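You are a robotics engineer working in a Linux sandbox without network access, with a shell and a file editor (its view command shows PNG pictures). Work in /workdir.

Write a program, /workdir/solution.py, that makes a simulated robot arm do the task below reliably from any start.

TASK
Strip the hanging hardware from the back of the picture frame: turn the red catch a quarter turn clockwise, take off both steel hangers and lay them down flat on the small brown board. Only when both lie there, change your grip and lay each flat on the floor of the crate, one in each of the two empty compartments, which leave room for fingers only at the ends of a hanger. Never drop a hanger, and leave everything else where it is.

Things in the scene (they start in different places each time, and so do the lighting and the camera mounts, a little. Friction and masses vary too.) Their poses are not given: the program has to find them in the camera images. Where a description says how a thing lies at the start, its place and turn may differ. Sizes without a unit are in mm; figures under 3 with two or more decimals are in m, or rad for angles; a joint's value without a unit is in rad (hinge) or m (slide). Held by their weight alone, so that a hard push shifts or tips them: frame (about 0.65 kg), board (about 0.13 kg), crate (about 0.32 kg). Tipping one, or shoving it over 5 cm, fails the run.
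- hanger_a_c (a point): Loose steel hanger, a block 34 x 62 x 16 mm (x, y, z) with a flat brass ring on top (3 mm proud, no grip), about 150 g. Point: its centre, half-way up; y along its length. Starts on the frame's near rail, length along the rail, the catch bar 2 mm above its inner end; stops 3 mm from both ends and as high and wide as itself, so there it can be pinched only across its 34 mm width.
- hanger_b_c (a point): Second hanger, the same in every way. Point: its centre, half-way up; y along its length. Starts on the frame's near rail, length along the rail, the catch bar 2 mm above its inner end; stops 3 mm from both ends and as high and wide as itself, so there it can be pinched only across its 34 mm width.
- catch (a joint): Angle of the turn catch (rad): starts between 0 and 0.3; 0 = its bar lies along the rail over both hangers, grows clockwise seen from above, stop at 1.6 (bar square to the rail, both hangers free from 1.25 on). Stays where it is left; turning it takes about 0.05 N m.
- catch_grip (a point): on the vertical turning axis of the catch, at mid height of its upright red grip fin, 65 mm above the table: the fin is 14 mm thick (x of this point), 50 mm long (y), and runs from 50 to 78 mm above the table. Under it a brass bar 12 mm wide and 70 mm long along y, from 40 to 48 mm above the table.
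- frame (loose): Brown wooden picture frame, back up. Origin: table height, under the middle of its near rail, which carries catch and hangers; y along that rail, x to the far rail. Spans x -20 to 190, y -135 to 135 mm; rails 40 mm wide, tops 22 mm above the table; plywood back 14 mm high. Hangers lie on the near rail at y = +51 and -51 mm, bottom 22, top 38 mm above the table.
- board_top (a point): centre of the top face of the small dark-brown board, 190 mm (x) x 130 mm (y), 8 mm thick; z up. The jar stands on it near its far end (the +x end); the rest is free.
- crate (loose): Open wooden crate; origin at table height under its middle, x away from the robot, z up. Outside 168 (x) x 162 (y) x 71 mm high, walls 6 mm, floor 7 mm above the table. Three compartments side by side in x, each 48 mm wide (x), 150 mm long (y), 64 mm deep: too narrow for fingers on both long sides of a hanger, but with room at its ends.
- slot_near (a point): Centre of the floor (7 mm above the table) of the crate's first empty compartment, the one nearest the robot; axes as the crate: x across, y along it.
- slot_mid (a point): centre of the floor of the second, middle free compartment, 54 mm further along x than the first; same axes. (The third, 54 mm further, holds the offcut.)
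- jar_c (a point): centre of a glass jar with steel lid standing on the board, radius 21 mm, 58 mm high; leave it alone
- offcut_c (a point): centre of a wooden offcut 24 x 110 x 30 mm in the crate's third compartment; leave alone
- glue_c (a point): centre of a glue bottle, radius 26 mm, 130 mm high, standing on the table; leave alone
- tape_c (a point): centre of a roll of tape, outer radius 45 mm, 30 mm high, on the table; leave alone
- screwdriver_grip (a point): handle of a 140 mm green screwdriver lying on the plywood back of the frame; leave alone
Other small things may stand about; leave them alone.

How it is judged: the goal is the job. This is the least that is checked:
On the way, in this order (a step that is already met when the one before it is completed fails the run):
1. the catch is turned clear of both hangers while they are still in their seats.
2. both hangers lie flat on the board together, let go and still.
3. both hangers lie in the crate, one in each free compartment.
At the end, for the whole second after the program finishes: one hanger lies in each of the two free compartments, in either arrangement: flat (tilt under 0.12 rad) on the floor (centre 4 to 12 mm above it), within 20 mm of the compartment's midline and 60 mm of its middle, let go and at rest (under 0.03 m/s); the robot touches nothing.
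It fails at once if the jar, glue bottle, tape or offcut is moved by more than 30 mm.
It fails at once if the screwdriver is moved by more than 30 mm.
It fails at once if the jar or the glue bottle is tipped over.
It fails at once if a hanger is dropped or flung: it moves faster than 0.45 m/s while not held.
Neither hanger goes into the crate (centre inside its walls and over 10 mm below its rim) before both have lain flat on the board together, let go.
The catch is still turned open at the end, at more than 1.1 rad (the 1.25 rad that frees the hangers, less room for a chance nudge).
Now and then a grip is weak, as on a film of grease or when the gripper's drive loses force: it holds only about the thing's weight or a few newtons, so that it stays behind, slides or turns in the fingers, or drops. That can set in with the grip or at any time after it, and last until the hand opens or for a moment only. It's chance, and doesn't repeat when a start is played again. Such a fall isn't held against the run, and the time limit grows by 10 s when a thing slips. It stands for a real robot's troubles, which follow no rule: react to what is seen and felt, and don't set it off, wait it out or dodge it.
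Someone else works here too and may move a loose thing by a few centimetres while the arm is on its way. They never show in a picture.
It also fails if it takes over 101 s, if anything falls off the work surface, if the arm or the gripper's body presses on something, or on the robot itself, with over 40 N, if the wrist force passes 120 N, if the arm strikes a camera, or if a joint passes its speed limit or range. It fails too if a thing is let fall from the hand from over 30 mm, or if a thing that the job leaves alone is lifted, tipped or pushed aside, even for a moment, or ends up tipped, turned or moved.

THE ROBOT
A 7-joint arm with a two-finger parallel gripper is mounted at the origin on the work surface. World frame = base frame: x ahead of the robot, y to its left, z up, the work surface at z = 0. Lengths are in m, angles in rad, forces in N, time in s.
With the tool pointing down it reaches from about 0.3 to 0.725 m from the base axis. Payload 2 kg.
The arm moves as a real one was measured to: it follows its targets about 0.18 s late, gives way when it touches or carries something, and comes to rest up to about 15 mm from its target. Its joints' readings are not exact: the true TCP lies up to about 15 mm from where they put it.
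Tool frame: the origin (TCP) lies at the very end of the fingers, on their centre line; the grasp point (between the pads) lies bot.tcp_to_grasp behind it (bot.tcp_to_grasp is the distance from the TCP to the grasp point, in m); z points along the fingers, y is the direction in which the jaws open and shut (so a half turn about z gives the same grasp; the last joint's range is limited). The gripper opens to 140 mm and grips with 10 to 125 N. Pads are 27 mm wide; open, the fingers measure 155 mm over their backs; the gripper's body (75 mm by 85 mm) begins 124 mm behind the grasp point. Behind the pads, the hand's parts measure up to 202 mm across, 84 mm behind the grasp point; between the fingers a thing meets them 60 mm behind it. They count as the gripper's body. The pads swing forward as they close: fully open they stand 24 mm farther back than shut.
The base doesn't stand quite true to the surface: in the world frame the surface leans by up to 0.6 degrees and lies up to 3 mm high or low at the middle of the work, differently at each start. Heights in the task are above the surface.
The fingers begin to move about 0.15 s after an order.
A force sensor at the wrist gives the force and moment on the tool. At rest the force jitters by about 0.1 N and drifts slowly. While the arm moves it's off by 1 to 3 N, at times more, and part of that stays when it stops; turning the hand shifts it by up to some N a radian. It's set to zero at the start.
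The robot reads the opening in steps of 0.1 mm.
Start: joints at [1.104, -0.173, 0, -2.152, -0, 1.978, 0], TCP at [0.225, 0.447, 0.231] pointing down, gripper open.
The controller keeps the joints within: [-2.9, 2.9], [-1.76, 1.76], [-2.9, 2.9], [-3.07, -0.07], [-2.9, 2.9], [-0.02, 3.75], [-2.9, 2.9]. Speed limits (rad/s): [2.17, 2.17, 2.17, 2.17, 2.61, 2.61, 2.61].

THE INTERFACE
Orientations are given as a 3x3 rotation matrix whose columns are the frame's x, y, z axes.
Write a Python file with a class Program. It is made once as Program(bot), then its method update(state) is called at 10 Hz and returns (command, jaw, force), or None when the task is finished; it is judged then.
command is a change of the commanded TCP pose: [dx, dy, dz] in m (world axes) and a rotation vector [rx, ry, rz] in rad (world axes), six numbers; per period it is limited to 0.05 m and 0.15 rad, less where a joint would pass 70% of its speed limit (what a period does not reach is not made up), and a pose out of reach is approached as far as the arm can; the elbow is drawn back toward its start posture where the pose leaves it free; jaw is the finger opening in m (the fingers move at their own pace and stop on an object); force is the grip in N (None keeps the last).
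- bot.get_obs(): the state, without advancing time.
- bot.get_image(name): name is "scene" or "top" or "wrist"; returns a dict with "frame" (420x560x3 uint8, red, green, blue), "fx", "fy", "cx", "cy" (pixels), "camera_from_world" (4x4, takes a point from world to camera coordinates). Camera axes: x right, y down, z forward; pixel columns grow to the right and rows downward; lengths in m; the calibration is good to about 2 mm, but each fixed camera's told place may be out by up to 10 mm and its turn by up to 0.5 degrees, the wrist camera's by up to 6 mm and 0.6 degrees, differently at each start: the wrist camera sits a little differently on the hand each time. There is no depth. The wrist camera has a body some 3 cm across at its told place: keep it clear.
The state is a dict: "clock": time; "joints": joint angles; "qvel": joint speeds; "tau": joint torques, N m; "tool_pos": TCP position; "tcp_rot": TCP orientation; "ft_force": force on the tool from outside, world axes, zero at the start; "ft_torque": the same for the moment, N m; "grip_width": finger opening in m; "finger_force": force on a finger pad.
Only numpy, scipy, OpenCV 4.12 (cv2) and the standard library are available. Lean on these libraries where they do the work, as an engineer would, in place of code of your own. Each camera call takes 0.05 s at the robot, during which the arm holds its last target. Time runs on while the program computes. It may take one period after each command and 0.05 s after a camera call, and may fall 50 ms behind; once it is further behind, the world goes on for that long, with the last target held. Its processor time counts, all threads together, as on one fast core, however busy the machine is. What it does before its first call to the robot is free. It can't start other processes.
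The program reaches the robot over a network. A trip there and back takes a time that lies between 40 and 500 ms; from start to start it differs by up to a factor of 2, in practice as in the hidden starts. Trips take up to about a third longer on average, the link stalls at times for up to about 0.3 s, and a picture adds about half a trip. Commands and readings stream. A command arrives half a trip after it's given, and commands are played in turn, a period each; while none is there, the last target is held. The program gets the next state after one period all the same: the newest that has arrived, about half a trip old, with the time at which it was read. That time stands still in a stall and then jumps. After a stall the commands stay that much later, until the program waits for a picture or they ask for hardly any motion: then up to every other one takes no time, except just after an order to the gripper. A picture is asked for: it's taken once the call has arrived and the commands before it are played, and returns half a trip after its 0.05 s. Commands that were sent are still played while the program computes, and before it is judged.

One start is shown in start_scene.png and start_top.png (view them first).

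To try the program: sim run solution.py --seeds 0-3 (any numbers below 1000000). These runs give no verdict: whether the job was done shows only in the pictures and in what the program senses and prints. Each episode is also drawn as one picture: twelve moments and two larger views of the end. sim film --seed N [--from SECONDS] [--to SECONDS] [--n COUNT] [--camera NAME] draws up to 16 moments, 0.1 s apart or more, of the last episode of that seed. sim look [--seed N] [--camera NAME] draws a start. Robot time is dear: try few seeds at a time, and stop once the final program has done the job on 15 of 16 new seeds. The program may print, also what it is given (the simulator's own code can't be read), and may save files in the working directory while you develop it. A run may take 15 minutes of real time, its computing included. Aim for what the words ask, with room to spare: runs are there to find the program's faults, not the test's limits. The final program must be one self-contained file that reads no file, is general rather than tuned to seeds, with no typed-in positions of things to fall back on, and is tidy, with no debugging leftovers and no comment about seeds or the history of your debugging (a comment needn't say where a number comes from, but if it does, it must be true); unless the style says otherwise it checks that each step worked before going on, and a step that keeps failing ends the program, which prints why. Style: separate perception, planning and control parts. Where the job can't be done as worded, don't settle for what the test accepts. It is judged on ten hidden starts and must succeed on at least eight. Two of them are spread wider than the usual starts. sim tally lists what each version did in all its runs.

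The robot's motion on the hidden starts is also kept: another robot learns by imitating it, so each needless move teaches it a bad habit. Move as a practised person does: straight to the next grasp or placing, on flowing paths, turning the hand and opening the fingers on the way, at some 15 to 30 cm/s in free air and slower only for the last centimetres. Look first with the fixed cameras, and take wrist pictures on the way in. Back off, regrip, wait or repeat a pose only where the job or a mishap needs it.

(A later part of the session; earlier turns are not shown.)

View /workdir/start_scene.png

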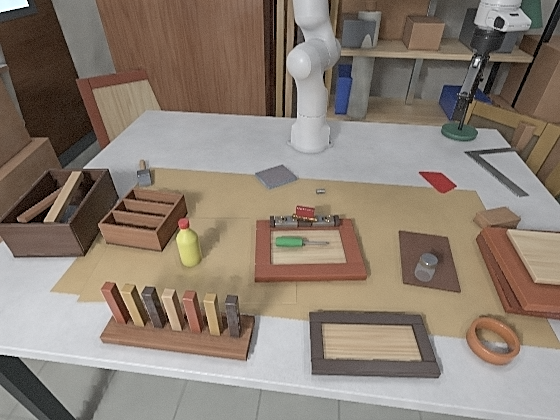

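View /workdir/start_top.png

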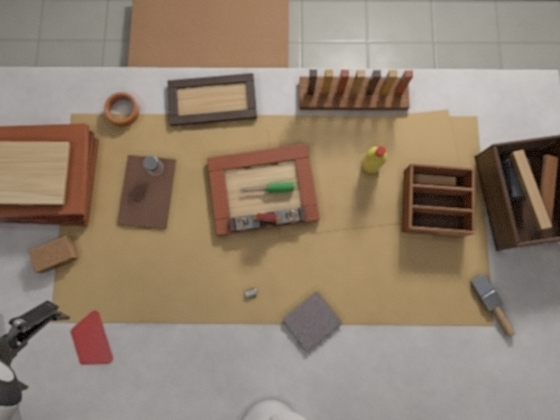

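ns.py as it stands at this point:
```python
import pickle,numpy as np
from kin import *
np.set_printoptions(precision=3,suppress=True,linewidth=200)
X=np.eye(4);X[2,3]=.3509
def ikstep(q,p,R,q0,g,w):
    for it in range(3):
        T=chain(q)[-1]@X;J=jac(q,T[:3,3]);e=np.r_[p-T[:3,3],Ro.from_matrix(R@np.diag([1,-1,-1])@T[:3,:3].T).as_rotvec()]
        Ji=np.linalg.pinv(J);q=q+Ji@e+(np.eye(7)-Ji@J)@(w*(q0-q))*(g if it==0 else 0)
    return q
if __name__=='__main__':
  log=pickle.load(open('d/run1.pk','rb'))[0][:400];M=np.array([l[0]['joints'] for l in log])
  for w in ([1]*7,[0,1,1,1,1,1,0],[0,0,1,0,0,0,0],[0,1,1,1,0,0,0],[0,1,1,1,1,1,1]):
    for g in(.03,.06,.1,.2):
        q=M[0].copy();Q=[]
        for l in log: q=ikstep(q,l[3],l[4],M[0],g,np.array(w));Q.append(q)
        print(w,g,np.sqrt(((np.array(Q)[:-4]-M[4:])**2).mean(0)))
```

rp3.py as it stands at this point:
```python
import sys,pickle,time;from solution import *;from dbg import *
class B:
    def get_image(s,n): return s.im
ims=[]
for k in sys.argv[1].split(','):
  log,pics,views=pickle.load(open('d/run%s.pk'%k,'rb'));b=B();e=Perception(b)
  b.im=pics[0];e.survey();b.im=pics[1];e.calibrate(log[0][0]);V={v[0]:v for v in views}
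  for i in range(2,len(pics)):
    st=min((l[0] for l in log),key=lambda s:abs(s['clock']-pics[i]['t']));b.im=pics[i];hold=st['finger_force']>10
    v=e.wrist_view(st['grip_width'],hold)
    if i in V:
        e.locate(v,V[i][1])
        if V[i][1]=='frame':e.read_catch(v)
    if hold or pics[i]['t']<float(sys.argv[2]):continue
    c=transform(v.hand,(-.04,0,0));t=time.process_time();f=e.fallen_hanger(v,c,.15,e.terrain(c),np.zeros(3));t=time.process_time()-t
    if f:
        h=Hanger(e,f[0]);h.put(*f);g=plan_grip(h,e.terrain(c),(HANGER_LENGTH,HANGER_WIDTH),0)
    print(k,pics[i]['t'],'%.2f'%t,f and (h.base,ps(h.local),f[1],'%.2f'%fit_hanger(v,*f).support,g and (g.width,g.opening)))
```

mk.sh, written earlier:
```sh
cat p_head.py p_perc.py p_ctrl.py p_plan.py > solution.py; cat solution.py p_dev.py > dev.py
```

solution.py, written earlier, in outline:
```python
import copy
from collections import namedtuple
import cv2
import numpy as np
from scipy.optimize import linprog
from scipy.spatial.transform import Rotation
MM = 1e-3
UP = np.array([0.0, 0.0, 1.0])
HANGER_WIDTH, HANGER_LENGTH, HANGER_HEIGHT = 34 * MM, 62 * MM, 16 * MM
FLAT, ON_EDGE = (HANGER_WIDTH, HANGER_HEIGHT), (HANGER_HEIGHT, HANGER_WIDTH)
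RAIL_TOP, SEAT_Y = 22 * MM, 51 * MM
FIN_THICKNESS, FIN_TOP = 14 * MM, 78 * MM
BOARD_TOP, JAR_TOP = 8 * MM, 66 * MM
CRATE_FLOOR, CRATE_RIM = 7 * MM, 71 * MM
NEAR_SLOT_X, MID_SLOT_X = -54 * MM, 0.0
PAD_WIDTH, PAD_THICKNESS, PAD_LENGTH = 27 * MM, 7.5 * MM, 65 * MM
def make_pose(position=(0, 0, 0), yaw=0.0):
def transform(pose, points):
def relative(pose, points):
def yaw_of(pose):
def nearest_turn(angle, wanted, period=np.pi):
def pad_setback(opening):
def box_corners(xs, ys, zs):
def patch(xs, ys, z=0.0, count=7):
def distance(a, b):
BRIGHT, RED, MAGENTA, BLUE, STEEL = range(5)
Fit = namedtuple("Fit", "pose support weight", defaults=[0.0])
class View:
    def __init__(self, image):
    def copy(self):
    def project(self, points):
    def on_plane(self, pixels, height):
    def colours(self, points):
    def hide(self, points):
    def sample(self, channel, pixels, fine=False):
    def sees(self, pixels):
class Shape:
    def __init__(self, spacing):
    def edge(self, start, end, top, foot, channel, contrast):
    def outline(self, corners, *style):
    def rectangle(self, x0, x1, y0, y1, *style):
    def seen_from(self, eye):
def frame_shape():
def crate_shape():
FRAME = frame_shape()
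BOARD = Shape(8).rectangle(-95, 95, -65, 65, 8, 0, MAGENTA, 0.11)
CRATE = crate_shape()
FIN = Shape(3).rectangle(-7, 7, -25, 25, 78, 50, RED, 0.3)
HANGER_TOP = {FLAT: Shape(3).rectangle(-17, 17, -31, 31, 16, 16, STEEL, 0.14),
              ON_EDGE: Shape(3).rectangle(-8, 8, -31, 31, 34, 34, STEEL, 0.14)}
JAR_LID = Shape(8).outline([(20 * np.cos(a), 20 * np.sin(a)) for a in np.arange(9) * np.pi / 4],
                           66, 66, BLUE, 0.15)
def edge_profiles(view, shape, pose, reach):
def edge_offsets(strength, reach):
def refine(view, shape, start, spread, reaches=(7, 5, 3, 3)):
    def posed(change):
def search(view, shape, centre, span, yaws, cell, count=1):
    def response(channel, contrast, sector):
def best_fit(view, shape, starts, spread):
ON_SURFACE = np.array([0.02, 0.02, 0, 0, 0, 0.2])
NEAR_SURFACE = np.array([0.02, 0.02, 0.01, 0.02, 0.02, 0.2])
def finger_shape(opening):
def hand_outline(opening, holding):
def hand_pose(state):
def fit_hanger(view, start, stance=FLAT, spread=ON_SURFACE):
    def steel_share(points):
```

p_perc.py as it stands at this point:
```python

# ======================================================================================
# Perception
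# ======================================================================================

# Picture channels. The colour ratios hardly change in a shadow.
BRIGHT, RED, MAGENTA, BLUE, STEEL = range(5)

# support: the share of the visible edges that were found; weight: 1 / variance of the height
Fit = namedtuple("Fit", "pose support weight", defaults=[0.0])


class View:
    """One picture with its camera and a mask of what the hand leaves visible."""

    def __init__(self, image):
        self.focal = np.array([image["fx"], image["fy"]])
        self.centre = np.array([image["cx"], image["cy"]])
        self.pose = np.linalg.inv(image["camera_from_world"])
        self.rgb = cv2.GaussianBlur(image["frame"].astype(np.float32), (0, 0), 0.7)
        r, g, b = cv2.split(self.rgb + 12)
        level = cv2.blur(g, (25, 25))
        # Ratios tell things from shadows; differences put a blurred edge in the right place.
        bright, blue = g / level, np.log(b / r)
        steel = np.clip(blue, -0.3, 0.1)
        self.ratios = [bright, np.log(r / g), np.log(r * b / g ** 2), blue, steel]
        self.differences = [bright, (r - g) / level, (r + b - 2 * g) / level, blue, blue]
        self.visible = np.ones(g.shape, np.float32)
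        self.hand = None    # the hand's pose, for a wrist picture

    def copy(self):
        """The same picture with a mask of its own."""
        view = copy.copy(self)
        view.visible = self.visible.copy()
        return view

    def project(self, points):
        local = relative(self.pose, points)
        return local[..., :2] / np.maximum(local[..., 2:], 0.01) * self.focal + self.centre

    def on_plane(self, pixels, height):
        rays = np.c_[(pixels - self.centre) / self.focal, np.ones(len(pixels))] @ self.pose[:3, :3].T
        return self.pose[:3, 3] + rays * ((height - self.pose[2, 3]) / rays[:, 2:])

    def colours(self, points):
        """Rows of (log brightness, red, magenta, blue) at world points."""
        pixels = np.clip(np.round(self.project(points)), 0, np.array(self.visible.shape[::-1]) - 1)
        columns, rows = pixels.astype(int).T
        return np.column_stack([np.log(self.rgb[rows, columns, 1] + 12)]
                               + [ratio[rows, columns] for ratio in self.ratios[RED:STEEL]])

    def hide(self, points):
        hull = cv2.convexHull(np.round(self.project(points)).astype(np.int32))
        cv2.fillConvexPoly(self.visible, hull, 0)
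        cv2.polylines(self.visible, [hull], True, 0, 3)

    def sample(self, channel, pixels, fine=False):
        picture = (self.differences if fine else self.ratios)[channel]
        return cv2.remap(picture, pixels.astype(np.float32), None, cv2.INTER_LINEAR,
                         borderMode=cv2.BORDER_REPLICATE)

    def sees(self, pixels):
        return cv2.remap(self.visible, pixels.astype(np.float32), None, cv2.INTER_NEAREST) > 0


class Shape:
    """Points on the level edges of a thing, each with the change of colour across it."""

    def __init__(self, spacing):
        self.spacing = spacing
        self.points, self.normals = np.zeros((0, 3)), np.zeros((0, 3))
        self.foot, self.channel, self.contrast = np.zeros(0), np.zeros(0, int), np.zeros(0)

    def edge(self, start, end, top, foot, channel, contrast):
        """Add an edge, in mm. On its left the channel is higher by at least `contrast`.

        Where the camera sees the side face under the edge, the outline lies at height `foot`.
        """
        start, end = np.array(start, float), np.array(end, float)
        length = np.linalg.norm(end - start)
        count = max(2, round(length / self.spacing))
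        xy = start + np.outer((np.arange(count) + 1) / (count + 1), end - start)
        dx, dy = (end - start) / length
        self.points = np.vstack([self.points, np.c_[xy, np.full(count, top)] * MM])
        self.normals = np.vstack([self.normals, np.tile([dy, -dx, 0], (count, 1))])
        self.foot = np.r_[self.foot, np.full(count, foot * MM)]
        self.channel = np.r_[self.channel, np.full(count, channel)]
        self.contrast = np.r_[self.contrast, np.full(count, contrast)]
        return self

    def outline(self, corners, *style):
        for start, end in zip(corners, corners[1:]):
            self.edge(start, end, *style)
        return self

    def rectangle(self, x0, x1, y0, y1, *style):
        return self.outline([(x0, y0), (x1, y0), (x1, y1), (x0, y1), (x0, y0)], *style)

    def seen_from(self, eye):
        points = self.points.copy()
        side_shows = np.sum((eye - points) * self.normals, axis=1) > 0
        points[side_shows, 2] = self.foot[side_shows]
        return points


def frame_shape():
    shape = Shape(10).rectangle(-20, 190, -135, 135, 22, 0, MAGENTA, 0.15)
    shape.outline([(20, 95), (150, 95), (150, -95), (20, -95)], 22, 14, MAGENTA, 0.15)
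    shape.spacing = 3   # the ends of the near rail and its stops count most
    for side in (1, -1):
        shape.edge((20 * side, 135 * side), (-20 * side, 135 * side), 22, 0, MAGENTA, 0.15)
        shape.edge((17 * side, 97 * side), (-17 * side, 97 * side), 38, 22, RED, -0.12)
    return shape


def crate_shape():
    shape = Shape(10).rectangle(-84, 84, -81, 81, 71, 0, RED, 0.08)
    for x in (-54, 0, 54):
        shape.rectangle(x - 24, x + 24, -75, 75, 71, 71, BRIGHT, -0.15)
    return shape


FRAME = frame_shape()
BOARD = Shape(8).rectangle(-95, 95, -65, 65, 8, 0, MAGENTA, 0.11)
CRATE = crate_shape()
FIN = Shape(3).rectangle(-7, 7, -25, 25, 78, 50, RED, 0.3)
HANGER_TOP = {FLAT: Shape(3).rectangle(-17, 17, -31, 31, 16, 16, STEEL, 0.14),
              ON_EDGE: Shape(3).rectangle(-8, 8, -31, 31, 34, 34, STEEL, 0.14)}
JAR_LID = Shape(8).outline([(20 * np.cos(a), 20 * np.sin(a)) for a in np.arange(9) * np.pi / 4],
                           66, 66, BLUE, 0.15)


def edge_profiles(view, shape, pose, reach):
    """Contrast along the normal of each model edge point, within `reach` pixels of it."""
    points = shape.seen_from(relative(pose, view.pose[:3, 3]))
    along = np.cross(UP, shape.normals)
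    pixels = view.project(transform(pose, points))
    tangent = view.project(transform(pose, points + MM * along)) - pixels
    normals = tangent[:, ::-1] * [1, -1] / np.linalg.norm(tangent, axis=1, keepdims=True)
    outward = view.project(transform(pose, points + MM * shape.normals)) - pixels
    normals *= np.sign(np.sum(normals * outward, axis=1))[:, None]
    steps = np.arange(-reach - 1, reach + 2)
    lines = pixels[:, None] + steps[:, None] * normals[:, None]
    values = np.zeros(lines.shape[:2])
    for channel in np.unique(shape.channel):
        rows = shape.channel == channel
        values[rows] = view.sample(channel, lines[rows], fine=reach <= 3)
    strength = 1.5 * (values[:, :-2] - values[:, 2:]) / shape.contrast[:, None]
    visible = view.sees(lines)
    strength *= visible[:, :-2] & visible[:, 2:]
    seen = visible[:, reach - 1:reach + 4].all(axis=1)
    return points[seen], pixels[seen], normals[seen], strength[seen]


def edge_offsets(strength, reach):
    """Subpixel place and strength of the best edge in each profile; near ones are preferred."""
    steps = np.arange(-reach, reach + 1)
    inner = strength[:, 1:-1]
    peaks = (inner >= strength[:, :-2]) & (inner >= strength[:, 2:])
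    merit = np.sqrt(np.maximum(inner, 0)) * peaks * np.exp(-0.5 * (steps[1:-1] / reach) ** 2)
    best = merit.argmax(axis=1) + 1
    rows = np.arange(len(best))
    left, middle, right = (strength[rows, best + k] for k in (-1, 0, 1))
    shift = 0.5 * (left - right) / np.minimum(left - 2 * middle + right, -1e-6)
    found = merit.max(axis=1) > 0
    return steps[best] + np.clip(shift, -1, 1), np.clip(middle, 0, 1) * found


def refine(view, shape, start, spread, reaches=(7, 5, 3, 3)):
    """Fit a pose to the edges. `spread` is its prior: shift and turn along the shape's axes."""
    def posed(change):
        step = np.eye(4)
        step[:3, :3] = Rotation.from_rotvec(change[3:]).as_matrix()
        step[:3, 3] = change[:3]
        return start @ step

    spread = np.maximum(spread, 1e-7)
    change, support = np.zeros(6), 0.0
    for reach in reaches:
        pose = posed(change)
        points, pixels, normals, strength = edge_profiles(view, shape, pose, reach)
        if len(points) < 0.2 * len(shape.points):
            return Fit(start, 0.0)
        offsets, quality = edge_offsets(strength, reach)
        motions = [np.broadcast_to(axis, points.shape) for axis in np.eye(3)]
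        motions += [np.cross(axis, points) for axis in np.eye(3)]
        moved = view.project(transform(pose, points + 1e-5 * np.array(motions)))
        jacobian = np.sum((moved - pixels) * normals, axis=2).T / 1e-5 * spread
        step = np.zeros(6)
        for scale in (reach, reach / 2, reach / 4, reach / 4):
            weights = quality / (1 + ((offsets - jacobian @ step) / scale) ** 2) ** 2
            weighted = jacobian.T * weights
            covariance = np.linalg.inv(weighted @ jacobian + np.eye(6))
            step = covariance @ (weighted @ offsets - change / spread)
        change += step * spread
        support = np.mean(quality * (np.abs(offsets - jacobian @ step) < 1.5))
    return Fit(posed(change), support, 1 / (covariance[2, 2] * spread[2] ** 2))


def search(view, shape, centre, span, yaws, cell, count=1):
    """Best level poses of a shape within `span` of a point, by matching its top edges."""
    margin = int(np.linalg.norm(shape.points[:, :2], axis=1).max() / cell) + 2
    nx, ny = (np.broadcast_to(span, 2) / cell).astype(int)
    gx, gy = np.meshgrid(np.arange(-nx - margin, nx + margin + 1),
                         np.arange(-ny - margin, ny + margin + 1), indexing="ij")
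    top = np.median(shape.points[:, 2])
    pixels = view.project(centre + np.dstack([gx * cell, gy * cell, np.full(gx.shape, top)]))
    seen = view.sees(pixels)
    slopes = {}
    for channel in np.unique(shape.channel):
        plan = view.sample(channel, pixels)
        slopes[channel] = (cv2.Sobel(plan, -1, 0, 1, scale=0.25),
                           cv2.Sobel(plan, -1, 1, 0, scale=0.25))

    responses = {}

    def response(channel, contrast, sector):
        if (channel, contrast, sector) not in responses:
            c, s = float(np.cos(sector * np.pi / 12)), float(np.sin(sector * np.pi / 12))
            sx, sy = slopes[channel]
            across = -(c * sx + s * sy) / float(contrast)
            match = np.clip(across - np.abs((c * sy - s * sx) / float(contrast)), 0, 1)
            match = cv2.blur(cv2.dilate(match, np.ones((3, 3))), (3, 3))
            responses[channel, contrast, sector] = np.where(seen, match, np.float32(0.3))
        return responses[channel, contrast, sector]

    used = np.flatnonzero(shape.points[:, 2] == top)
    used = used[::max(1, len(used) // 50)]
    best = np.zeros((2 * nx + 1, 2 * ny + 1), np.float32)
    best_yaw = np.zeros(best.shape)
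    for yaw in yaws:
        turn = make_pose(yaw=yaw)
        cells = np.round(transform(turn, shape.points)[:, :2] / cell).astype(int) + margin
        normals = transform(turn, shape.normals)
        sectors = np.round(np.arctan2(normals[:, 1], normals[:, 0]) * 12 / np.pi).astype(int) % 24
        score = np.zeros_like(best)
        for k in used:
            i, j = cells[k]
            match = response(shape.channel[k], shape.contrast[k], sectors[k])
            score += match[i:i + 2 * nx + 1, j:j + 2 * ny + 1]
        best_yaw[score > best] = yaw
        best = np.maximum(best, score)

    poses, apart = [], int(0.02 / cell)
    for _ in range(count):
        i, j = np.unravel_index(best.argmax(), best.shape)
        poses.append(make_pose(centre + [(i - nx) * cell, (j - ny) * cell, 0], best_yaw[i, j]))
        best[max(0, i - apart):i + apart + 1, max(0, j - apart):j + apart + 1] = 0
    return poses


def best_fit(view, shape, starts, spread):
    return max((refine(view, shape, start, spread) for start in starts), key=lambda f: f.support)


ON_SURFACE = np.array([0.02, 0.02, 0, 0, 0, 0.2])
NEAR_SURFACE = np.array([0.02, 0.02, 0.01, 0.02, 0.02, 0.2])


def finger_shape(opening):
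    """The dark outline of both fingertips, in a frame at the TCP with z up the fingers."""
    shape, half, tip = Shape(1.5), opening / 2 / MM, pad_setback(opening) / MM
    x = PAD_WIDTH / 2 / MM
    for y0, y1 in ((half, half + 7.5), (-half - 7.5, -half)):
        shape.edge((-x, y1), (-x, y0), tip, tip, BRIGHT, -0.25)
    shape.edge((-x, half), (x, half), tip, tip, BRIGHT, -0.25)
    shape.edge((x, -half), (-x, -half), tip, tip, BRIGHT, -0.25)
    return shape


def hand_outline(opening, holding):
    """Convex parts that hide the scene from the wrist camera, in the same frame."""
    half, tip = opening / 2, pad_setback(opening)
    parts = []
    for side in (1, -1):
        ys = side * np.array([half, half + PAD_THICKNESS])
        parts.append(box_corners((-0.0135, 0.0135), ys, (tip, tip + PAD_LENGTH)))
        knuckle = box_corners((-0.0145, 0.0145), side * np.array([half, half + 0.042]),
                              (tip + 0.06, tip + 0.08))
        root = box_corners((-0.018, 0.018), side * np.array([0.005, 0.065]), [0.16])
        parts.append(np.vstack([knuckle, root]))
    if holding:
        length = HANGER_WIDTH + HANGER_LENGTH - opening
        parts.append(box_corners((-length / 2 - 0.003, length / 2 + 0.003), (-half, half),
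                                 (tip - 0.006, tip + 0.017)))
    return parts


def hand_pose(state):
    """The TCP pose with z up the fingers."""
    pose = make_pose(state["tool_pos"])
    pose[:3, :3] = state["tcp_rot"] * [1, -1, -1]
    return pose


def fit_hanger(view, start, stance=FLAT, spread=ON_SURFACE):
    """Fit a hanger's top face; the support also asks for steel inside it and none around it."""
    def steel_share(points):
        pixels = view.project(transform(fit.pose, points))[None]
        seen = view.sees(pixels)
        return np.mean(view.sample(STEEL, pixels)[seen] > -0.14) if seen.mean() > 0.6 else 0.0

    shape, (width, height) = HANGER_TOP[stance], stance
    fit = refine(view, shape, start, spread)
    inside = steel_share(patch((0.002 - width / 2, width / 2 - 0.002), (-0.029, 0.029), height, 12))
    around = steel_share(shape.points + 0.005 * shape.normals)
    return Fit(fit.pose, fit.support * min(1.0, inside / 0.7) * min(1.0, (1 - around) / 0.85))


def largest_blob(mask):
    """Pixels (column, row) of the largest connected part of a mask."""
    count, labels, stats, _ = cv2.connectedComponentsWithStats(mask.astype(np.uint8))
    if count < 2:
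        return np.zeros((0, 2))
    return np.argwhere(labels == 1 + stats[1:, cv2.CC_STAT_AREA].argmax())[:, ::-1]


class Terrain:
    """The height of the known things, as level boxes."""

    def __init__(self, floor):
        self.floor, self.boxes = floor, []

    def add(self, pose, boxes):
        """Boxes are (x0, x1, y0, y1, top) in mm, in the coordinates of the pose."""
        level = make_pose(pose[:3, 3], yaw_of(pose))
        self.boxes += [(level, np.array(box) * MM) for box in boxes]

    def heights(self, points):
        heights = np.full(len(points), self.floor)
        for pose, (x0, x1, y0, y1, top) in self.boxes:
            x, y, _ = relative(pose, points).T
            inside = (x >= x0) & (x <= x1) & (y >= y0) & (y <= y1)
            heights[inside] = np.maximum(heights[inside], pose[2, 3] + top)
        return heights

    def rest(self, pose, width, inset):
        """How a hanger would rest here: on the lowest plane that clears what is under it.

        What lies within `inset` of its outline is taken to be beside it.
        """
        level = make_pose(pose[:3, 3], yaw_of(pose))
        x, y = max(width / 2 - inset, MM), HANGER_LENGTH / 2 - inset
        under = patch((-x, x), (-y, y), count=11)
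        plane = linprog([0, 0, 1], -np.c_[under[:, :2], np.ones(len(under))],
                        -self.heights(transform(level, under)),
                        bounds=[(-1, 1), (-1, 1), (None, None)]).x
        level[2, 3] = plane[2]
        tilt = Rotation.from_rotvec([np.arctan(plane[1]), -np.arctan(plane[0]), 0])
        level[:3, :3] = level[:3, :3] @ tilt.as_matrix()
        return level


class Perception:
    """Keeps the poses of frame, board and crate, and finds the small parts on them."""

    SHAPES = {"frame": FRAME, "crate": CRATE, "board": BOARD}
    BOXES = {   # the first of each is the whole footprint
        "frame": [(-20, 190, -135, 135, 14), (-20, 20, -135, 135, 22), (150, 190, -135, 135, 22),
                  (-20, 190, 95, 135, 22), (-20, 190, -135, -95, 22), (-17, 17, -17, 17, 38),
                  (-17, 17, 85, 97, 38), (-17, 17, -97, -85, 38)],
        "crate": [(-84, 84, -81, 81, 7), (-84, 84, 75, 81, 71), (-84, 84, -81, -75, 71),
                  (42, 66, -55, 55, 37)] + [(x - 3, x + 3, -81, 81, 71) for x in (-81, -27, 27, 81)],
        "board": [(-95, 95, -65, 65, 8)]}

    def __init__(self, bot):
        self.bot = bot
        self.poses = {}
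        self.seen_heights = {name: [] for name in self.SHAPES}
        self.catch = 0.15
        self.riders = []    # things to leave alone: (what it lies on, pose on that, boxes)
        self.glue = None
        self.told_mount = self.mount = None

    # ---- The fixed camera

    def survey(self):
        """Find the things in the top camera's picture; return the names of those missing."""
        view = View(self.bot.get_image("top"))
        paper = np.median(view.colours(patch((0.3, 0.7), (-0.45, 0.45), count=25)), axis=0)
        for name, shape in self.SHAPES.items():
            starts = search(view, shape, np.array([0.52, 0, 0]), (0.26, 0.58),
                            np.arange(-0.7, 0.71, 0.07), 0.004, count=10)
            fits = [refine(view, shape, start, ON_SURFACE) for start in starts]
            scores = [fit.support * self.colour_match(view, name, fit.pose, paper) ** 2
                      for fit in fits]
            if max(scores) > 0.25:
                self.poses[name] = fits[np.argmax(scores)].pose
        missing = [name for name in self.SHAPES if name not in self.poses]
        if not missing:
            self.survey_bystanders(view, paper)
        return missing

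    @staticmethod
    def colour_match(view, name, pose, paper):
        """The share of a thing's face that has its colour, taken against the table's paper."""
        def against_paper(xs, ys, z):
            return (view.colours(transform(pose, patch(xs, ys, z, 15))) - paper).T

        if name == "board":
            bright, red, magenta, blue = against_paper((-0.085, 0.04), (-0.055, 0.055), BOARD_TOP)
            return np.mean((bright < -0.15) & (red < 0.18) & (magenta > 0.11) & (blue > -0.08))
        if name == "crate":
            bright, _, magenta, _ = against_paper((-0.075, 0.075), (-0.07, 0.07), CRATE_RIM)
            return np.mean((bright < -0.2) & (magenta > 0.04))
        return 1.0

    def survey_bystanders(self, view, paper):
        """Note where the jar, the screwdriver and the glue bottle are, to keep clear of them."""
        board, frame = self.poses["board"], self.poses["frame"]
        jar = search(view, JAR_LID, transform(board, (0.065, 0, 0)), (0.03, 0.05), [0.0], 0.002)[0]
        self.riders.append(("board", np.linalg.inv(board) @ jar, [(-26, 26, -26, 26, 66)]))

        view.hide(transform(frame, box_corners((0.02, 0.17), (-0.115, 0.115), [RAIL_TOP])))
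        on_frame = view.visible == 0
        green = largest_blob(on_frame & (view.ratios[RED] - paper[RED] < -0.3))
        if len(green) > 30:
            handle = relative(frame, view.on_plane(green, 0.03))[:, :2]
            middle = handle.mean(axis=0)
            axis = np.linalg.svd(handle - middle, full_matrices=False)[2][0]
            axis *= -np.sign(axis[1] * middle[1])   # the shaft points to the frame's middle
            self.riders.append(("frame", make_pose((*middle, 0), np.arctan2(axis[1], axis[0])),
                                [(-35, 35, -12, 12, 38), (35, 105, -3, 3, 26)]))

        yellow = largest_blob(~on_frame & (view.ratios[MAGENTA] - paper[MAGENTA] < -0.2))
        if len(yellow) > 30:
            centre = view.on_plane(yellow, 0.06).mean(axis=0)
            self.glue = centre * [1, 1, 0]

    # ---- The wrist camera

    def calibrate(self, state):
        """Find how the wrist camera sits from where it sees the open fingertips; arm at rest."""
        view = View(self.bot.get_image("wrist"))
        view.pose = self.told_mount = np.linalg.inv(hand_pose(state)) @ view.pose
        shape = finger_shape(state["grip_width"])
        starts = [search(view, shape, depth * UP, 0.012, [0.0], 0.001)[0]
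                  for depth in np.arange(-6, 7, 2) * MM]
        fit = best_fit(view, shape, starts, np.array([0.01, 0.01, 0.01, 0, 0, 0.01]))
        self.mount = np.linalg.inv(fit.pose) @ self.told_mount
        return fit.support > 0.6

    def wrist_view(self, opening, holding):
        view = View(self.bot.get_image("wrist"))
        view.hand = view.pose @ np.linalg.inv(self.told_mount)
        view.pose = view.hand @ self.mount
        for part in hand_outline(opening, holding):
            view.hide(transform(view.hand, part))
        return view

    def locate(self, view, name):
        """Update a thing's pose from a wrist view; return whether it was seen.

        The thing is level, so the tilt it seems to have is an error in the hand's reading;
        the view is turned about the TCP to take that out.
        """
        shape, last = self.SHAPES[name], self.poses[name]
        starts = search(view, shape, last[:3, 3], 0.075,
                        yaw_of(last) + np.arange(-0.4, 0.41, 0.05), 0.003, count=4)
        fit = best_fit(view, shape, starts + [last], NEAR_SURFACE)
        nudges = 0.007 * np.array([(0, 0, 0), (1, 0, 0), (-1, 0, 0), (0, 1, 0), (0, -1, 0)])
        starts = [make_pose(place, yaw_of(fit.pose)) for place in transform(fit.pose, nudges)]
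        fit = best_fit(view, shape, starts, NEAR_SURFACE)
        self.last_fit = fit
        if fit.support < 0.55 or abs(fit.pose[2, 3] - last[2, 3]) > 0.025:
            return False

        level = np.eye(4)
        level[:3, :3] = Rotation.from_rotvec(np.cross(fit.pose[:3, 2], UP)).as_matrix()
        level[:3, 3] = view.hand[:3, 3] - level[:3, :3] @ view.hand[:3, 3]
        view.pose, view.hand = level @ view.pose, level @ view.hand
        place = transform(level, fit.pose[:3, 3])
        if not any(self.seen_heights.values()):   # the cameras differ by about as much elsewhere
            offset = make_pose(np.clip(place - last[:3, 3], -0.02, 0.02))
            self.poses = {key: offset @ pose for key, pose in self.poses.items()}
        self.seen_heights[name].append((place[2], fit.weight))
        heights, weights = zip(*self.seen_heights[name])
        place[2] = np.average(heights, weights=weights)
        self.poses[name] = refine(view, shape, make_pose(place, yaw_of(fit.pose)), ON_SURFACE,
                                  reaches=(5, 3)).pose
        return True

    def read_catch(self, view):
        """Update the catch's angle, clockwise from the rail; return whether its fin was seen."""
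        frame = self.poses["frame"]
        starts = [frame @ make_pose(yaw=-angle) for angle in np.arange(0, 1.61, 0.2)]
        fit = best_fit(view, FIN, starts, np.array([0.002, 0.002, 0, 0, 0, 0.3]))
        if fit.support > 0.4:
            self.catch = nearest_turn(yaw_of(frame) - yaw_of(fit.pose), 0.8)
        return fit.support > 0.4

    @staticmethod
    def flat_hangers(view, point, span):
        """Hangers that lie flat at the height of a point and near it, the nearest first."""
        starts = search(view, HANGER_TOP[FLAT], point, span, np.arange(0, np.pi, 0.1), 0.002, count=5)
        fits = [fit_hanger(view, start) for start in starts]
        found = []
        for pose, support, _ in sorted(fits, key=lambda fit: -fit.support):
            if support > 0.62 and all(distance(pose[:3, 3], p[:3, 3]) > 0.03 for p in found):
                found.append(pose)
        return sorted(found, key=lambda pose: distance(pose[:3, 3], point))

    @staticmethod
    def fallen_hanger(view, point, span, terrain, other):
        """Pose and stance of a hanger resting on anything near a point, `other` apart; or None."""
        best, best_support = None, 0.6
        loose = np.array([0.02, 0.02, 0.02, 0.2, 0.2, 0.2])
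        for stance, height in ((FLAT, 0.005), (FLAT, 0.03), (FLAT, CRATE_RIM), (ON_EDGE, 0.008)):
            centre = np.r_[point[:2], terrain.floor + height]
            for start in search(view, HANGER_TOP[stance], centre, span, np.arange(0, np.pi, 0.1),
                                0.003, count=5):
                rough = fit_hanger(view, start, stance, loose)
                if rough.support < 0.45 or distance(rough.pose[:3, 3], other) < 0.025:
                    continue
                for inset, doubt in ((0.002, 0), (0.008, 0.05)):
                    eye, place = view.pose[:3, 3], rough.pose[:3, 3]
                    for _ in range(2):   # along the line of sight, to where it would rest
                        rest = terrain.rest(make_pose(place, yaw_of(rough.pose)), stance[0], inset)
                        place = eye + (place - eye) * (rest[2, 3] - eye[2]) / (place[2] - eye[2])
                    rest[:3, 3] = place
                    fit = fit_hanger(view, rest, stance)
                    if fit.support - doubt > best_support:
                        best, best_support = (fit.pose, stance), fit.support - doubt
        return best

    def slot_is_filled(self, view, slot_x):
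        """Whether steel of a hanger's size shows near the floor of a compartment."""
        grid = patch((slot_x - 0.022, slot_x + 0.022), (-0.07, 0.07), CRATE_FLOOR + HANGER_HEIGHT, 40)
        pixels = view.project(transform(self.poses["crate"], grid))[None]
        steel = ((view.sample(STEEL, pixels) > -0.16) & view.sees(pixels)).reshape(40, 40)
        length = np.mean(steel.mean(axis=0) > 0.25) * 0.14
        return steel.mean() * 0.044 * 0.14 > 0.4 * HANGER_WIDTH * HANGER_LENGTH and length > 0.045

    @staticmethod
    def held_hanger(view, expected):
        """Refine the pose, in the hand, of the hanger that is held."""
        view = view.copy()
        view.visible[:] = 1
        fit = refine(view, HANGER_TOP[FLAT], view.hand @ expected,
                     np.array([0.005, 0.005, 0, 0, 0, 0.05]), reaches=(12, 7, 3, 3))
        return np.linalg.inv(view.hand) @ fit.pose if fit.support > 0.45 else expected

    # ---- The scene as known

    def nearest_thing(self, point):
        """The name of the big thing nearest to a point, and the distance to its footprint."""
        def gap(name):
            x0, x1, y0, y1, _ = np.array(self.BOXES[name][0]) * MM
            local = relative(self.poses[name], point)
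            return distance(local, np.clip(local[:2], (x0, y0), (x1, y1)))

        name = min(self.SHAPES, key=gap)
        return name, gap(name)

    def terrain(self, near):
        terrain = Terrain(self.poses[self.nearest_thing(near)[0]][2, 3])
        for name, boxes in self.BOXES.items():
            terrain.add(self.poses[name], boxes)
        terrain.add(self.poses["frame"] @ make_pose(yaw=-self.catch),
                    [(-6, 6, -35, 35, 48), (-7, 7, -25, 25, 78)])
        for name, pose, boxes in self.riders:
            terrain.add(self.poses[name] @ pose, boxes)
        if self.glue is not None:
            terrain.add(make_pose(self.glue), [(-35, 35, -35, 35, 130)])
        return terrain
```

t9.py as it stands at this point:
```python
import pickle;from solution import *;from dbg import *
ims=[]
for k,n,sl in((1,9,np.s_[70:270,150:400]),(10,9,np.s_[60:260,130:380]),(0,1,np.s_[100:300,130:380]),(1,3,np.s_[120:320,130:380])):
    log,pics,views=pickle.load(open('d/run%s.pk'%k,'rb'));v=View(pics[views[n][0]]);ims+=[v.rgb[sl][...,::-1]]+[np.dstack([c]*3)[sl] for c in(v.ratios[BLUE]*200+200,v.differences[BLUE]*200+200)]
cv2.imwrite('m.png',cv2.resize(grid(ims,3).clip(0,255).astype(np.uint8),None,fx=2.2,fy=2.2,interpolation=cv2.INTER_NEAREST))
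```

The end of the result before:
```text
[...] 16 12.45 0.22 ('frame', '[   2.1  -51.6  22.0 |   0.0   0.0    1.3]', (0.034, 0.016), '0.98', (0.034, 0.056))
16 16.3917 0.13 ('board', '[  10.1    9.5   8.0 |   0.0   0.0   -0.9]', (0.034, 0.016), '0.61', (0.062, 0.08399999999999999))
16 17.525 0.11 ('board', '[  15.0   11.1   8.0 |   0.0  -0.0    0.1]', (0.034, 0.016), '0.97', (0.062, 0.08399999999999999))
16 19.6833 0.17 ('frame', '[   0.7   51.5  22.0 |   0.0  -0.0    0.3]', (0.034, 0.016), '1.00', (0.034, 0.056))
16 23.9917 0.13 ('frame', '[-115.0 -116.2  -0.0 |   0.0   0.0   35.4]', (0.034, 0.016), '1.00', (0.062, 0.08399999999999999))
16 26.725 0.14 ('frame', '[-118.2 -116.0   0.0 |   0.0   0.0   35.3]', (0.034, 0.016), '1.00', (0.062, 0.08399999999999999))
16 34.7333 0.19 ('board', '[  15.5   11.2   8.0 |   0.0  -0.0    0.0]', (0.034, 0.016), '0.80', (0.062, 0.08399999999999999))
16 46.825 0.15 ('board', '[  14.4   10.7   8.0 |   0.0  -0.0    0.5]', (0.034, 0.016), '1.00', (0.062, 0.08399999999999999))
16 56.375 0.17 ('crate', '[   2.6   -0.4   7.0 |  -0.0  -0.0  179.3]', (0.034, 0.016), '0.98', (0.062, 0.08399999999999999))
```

```bash
cd /workdir; python3 - <<'E'
import numpy as np
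from ns import *
np.set_printoptions(precision=2,suppress=True,linewidth=200)
q0=np.array([1.104,-.173,0,-2.152,0,1.978,0]);W=np.array([0,1,1,1,1,1,0])
for mode in('toward','side'):
 for x,y,yaw in[(.38,.25,0),(.36,-.28,.3),(.36,-.28,-.3),(.42,.42,-.3),(.58,-.43,.2),(.6,.27,0),(.4,.3,.3)]:
    q=q0.copy();p0=np.array([.225,.447,.23]);t=-.7
    if mode=='side':yaw=np.arctan2(y,x)-np.sign(y)*np.pi/2;t=.7
    for u in np.linspace(0,1,40):q=ikstep(q,p0+u*(np.array([x,y,.11])-p0)+[.25*u*(1-u),0,0],Ro.from_euler('z',1.1+u*(yaw-1.1)).as_matrix(),q0,.065,W)
    m=0
    for u in np.r_[np.linspace(0,1,15),[1]*25]:
        q2=ikstep(q,np.array([x,y,.11-.09*u]),Ro.from_euler('ZY',[yaw,t*u]).as_matrix(),q0,.065,W);m=max(m,abs(q2-q).max()*10);q=q2
    print(mode,x,y,round(yaw,2),q,'%.2f'%m)
E
sed -i "s/^    if f:$/    ims.append(draw(v,[(CRATE,e.poses['crate']),(FRAME,e.poses['frame'])]+([(HANGER_TOP[f[1]],f[0])] if f else []),1.5))\n    if f:/" rp3.py; echo "cv2.imwrite('m.png',grid(ims[-4:],2))" >> rp3.py; python3 rp3.py 19 36 >/dev/null
```

View /workdir/m.png

```text
toward 0.38 0.25 0 [ 0.56 -0.07  0.21 -2.81 -1.85  2.68  2.52] 2.47
toward 0.36 -0.28 0.3 [-0.57  0.04 -0.43 -2.67  1.32  2.43 -2.46] 1.67
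toward 0.36 -0.28 -0.3 [ 0.77 -0.66 -1.75 -3.07  0.22  3.73 -1.11] 2.38
toward 0.42 0.42 -0.3 [ 1.27  0.36 -0.21 -2.21 -1.04  2.42  2.24] 0.96
toward 0.58 -0.43 0.2 [-1.07  0.56  0.29 -1.94  1.04  2.62 -1.94] 1.04
toward 0.6 0.27 0 [ 1.5   0.65 -0.98 -2.45 -0.22  3.41  1.01] 2.18
toward 0.4 0.3 0.3 [ 0.56  0.01  0.13 -2.68 -2.28  2.81  2.6 ] 3.84
side 0.38 0.25 -0.99 [ 0.18  0.27  0.   -2.31  0.76  2.11  0.61] 0.82
side 0.36 -0.28 0.91 [-0.09  0.28 -0.18 -2.31 -0.72  2.14 -0.64] 0.63
side 0.36 -0.28 0.91 [-0.09  0.28 -0.18 -2.31 -0.72  2.14 -0.64] 0.63
side 0.42 0.42 -0.79 [ 0.29  0.58  0.19 -1.84  0.64  2.06  0.85] 0.63
side 0.58 -0.43 0.93 [-0.16  0.97 -0.31 -1.19 -0.44  1.9  -1.1 ] 0.54
side 0.6 0.27 -1.15 [-0.06  0.75  0.24 -1.56  0.56  2.    0.96] 0.51
side 0.4 0.3 -0.93 [ 0.2   0.36  0.08 -2.17  0.74  2.1   0.68] 0.78
```

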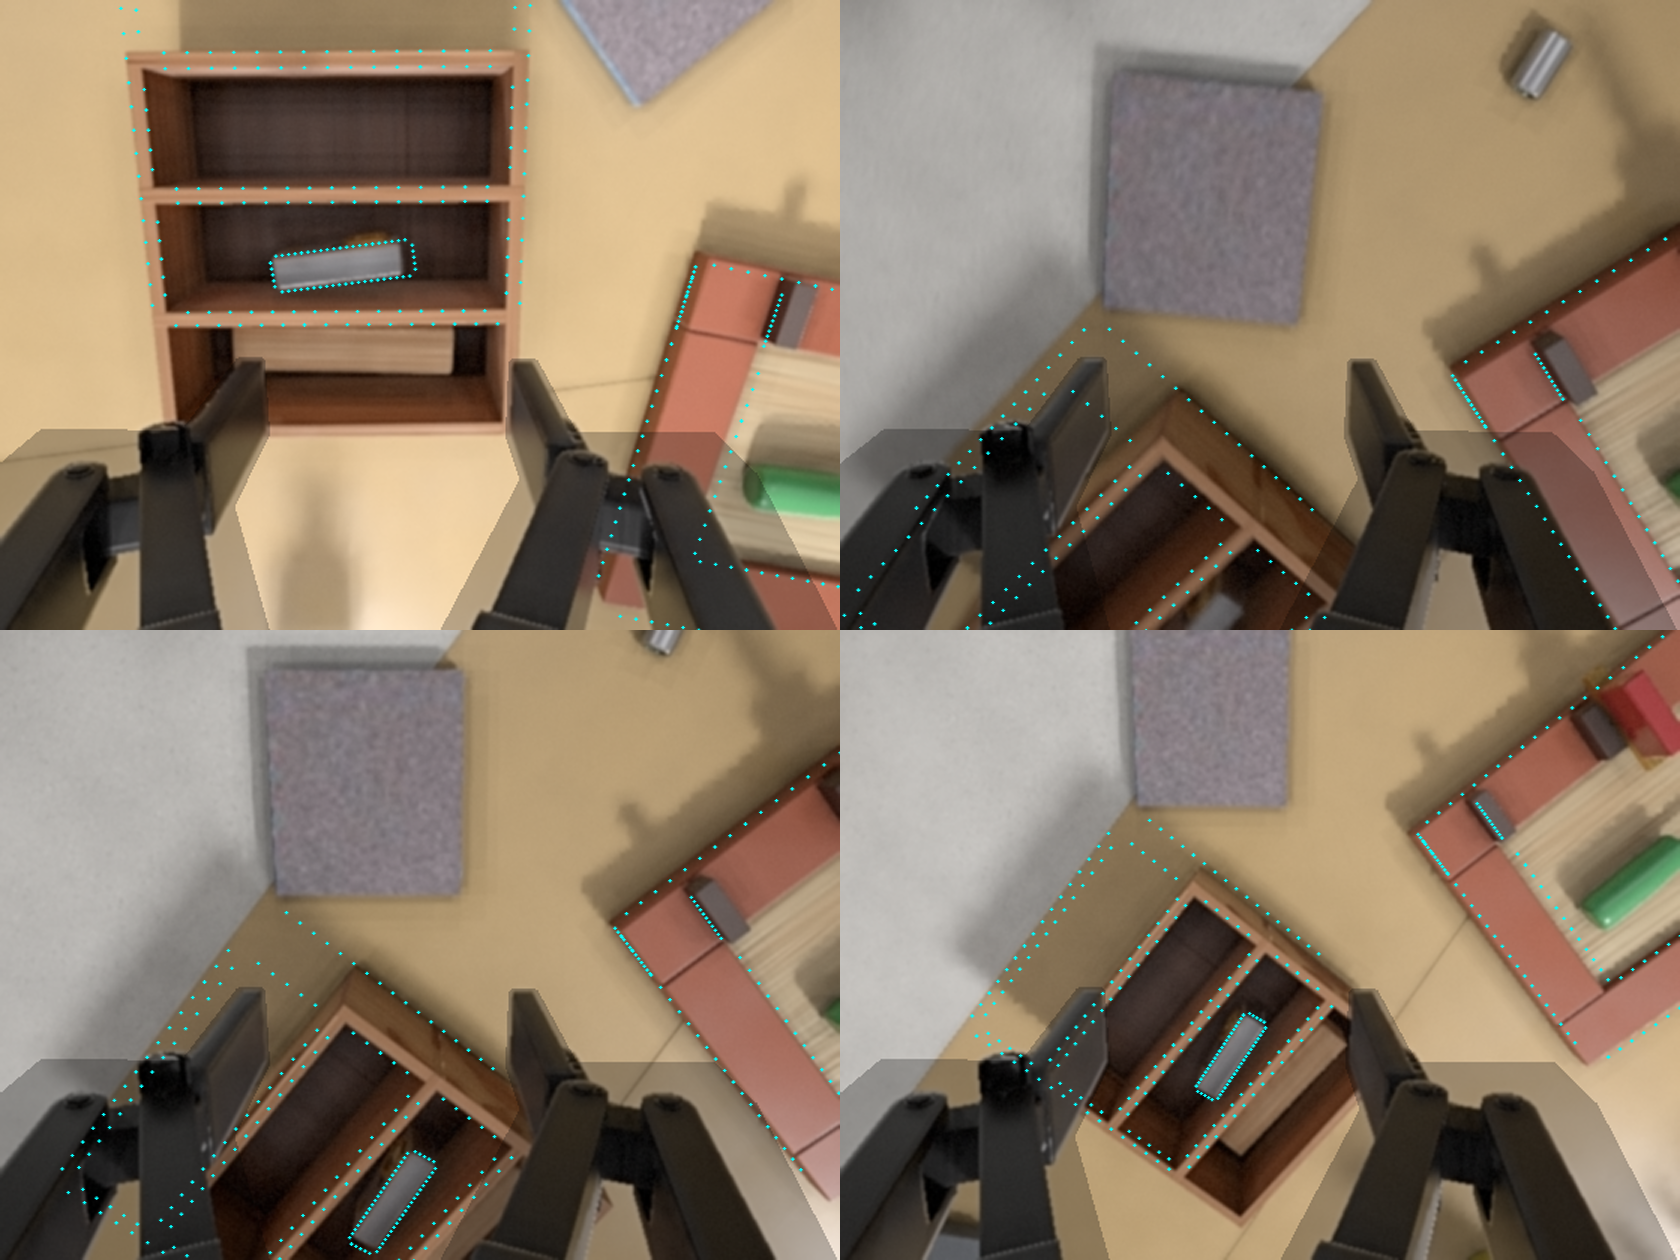

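```bash
cd /workdir; python3 - <<'E'
s=open('p_perc.py').read()
s=s.replace('''# support: the share of the visible edges that were found; weight: 1 / variance of the height
Fit = namedtuple("Fit", "pose support weight", defaults=[0.0])''','''# support: the share of the visible edge points that were found
# evidence: the number of those found less the number of those missed
# weight: 1 / variance of the height
Fit = namedtuple("Fit", "pose support evidence weight", defaults=[-np.inf, 0.0])''')
s=s.replace("return Fit(posed(change), support, 1 / (covariance[2, 2] * spread[2] ** 2))","return Fit(posed(change), support, (2 * support - 1) * len(points),\n               1 / (covariance[2, 2] * spread[2] ** 2))")
s=s.replace("return max((refine(view, shape, start, spread) for start in starts), key=lambda f: f.support)","return max((refine(view, shape, start, spread) for start in starts), key=lambda f: f.evidence)")
s=s.replace("for pose, support, _ in sorted","for pose, support, *_ in sorted")
s=s.replace("        steel = np.clip(blue, -0.3, 0.1)\n","        red = np.log(r / g)\n        steel = np.clip(blue + 2 * np.minimum(red + 0.15, 0), -0.3, 0.1)   # bluish, but not green\n").replace("[bright, np.log(r / g),","[bright, red,")
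open('p_perc.py','w').write(s)
E
sh mk.sh; cat > t10.py <<'E'
import pickle;from solution import *
for k in [0,1]+list(range(10,21)):
    log,pics,views=pickle.load(open('d/run%s.pk'%k,'rb'));p0=None
    for (i,name,pose,hand,p) in views:
        if name!='crate':continue
        if p0 is None or k!=19:p0=p
        st=min((l[0] for l in log),key=lambda s:abs(s['clock']-pics[i]['t']))
        v=View(pics[i]);v.pose=pose
        for part in hand_outline(st['grip_width'],st['finger_force']>10):v.hide(transform(hand,part))
        fs=[best_fit(v,CRATE,[p0@make_pose((d+e,f,0)) for e,f in((0,0),(.007,0),(-.007,0),(0,.007),(0,-.007))],NEAR_SURFACE) for d in(0,-.054,.054)]
        print(k,'%.1f'%pics[i]['t'],['%.2f %4.0f'%(f.support,f.evidence) for f in fs])
E
python3 t10.py
```

```text
0 37.0 ['0.39  -11', '0.23  -51', '0.00 -inf']
1 37.3 ['0.98   62', '0.57   16', '0.00 -inf']
1 51.4 ['0.88   87', '0.73   62', '0.70   25']
1 56.6 ['0.99  141', '0.84   97', '0.73   47']
10 33.0 ['0.96  114', '0.60   31', '0.73   35']
10 44.4 ['0.96   67', '0.58   21', '0.48   -2']
10 48.2 ['0.97  141', '0.67   61', '0.68   43']
11 30.7 ['0.95  103', '0.61   32', '0.84   47']
11 43.0 ['0.89   59', '0.54    9', '0.00 -inf']
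11 46.4 ['0.97  142', '0.74   77', '0.76   62']
12 32.0 ['0.87   97', '0.72   58', '0.66   29']
12 43.8 ['0.86   57', '0.54    9', '0.25  -20']
12 47.3 ['0.91  125', '0.71   67', '0.66   38']
13 30.6 ['0.94  107', '0.73   59', '0.68   30']
13 42.4 ['0.88   60', '0.56   14', '0.00 -inf']
13 46.6 ['0.95  133', '0.76   83', '0.71   49']
14 35.0 ['0.90  102', '0.76   68', '0.71   38']
14 47.7 ['0.91   60', '0.54   10', '0.00 -inf']
14 51.4 ['0.89  119', '0.70   64', '0.71   50']
14 52.3 ['0.83  111', '0.71   61', '0.71   61']
14 53.2 ['0.84  112', '0.70   59', '0.70   59']
15 36.4 ['0.93  108', '0.80   79', '0.65   26']
15 47.6 ['0.86   67', '0.60   29', '0.94   41']
15 48.8 ['0.86  105', '0.66   53', '0.79   56']
15 49.6 ['0.95  139', '0.74   79', '0.62   31']
16 40.4 ['0.92  105', '0.67   48', '0.86   53']
16 52.7 ['0.90   61', '0.54   11', '0.00 -inf']
16 56.4 ['0.94  135', '0.72   72', '0.67   41']
18 39.0 ['0.96  134', '0.82   91', '0.77   57']
18 40.0 ['0.90  138', '0.79   80', '0.72   66']
18 41.4 ['0.90  123', '0.85   70', '0.58   30']
19 36.9 ['0.80   84', '0.73   41', '0.89  136']
20 38.3 ['0.89   97', '0.66   44', '0.58   13']
20 39.8 ['0.80  103', '0.74   68', '0.57   21']
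20 49.0 ['0.75   39', '0.54    9', '0.00 -inf']
20 52.9 ['0.85  107', '0.68   58', '0.54    9']
```

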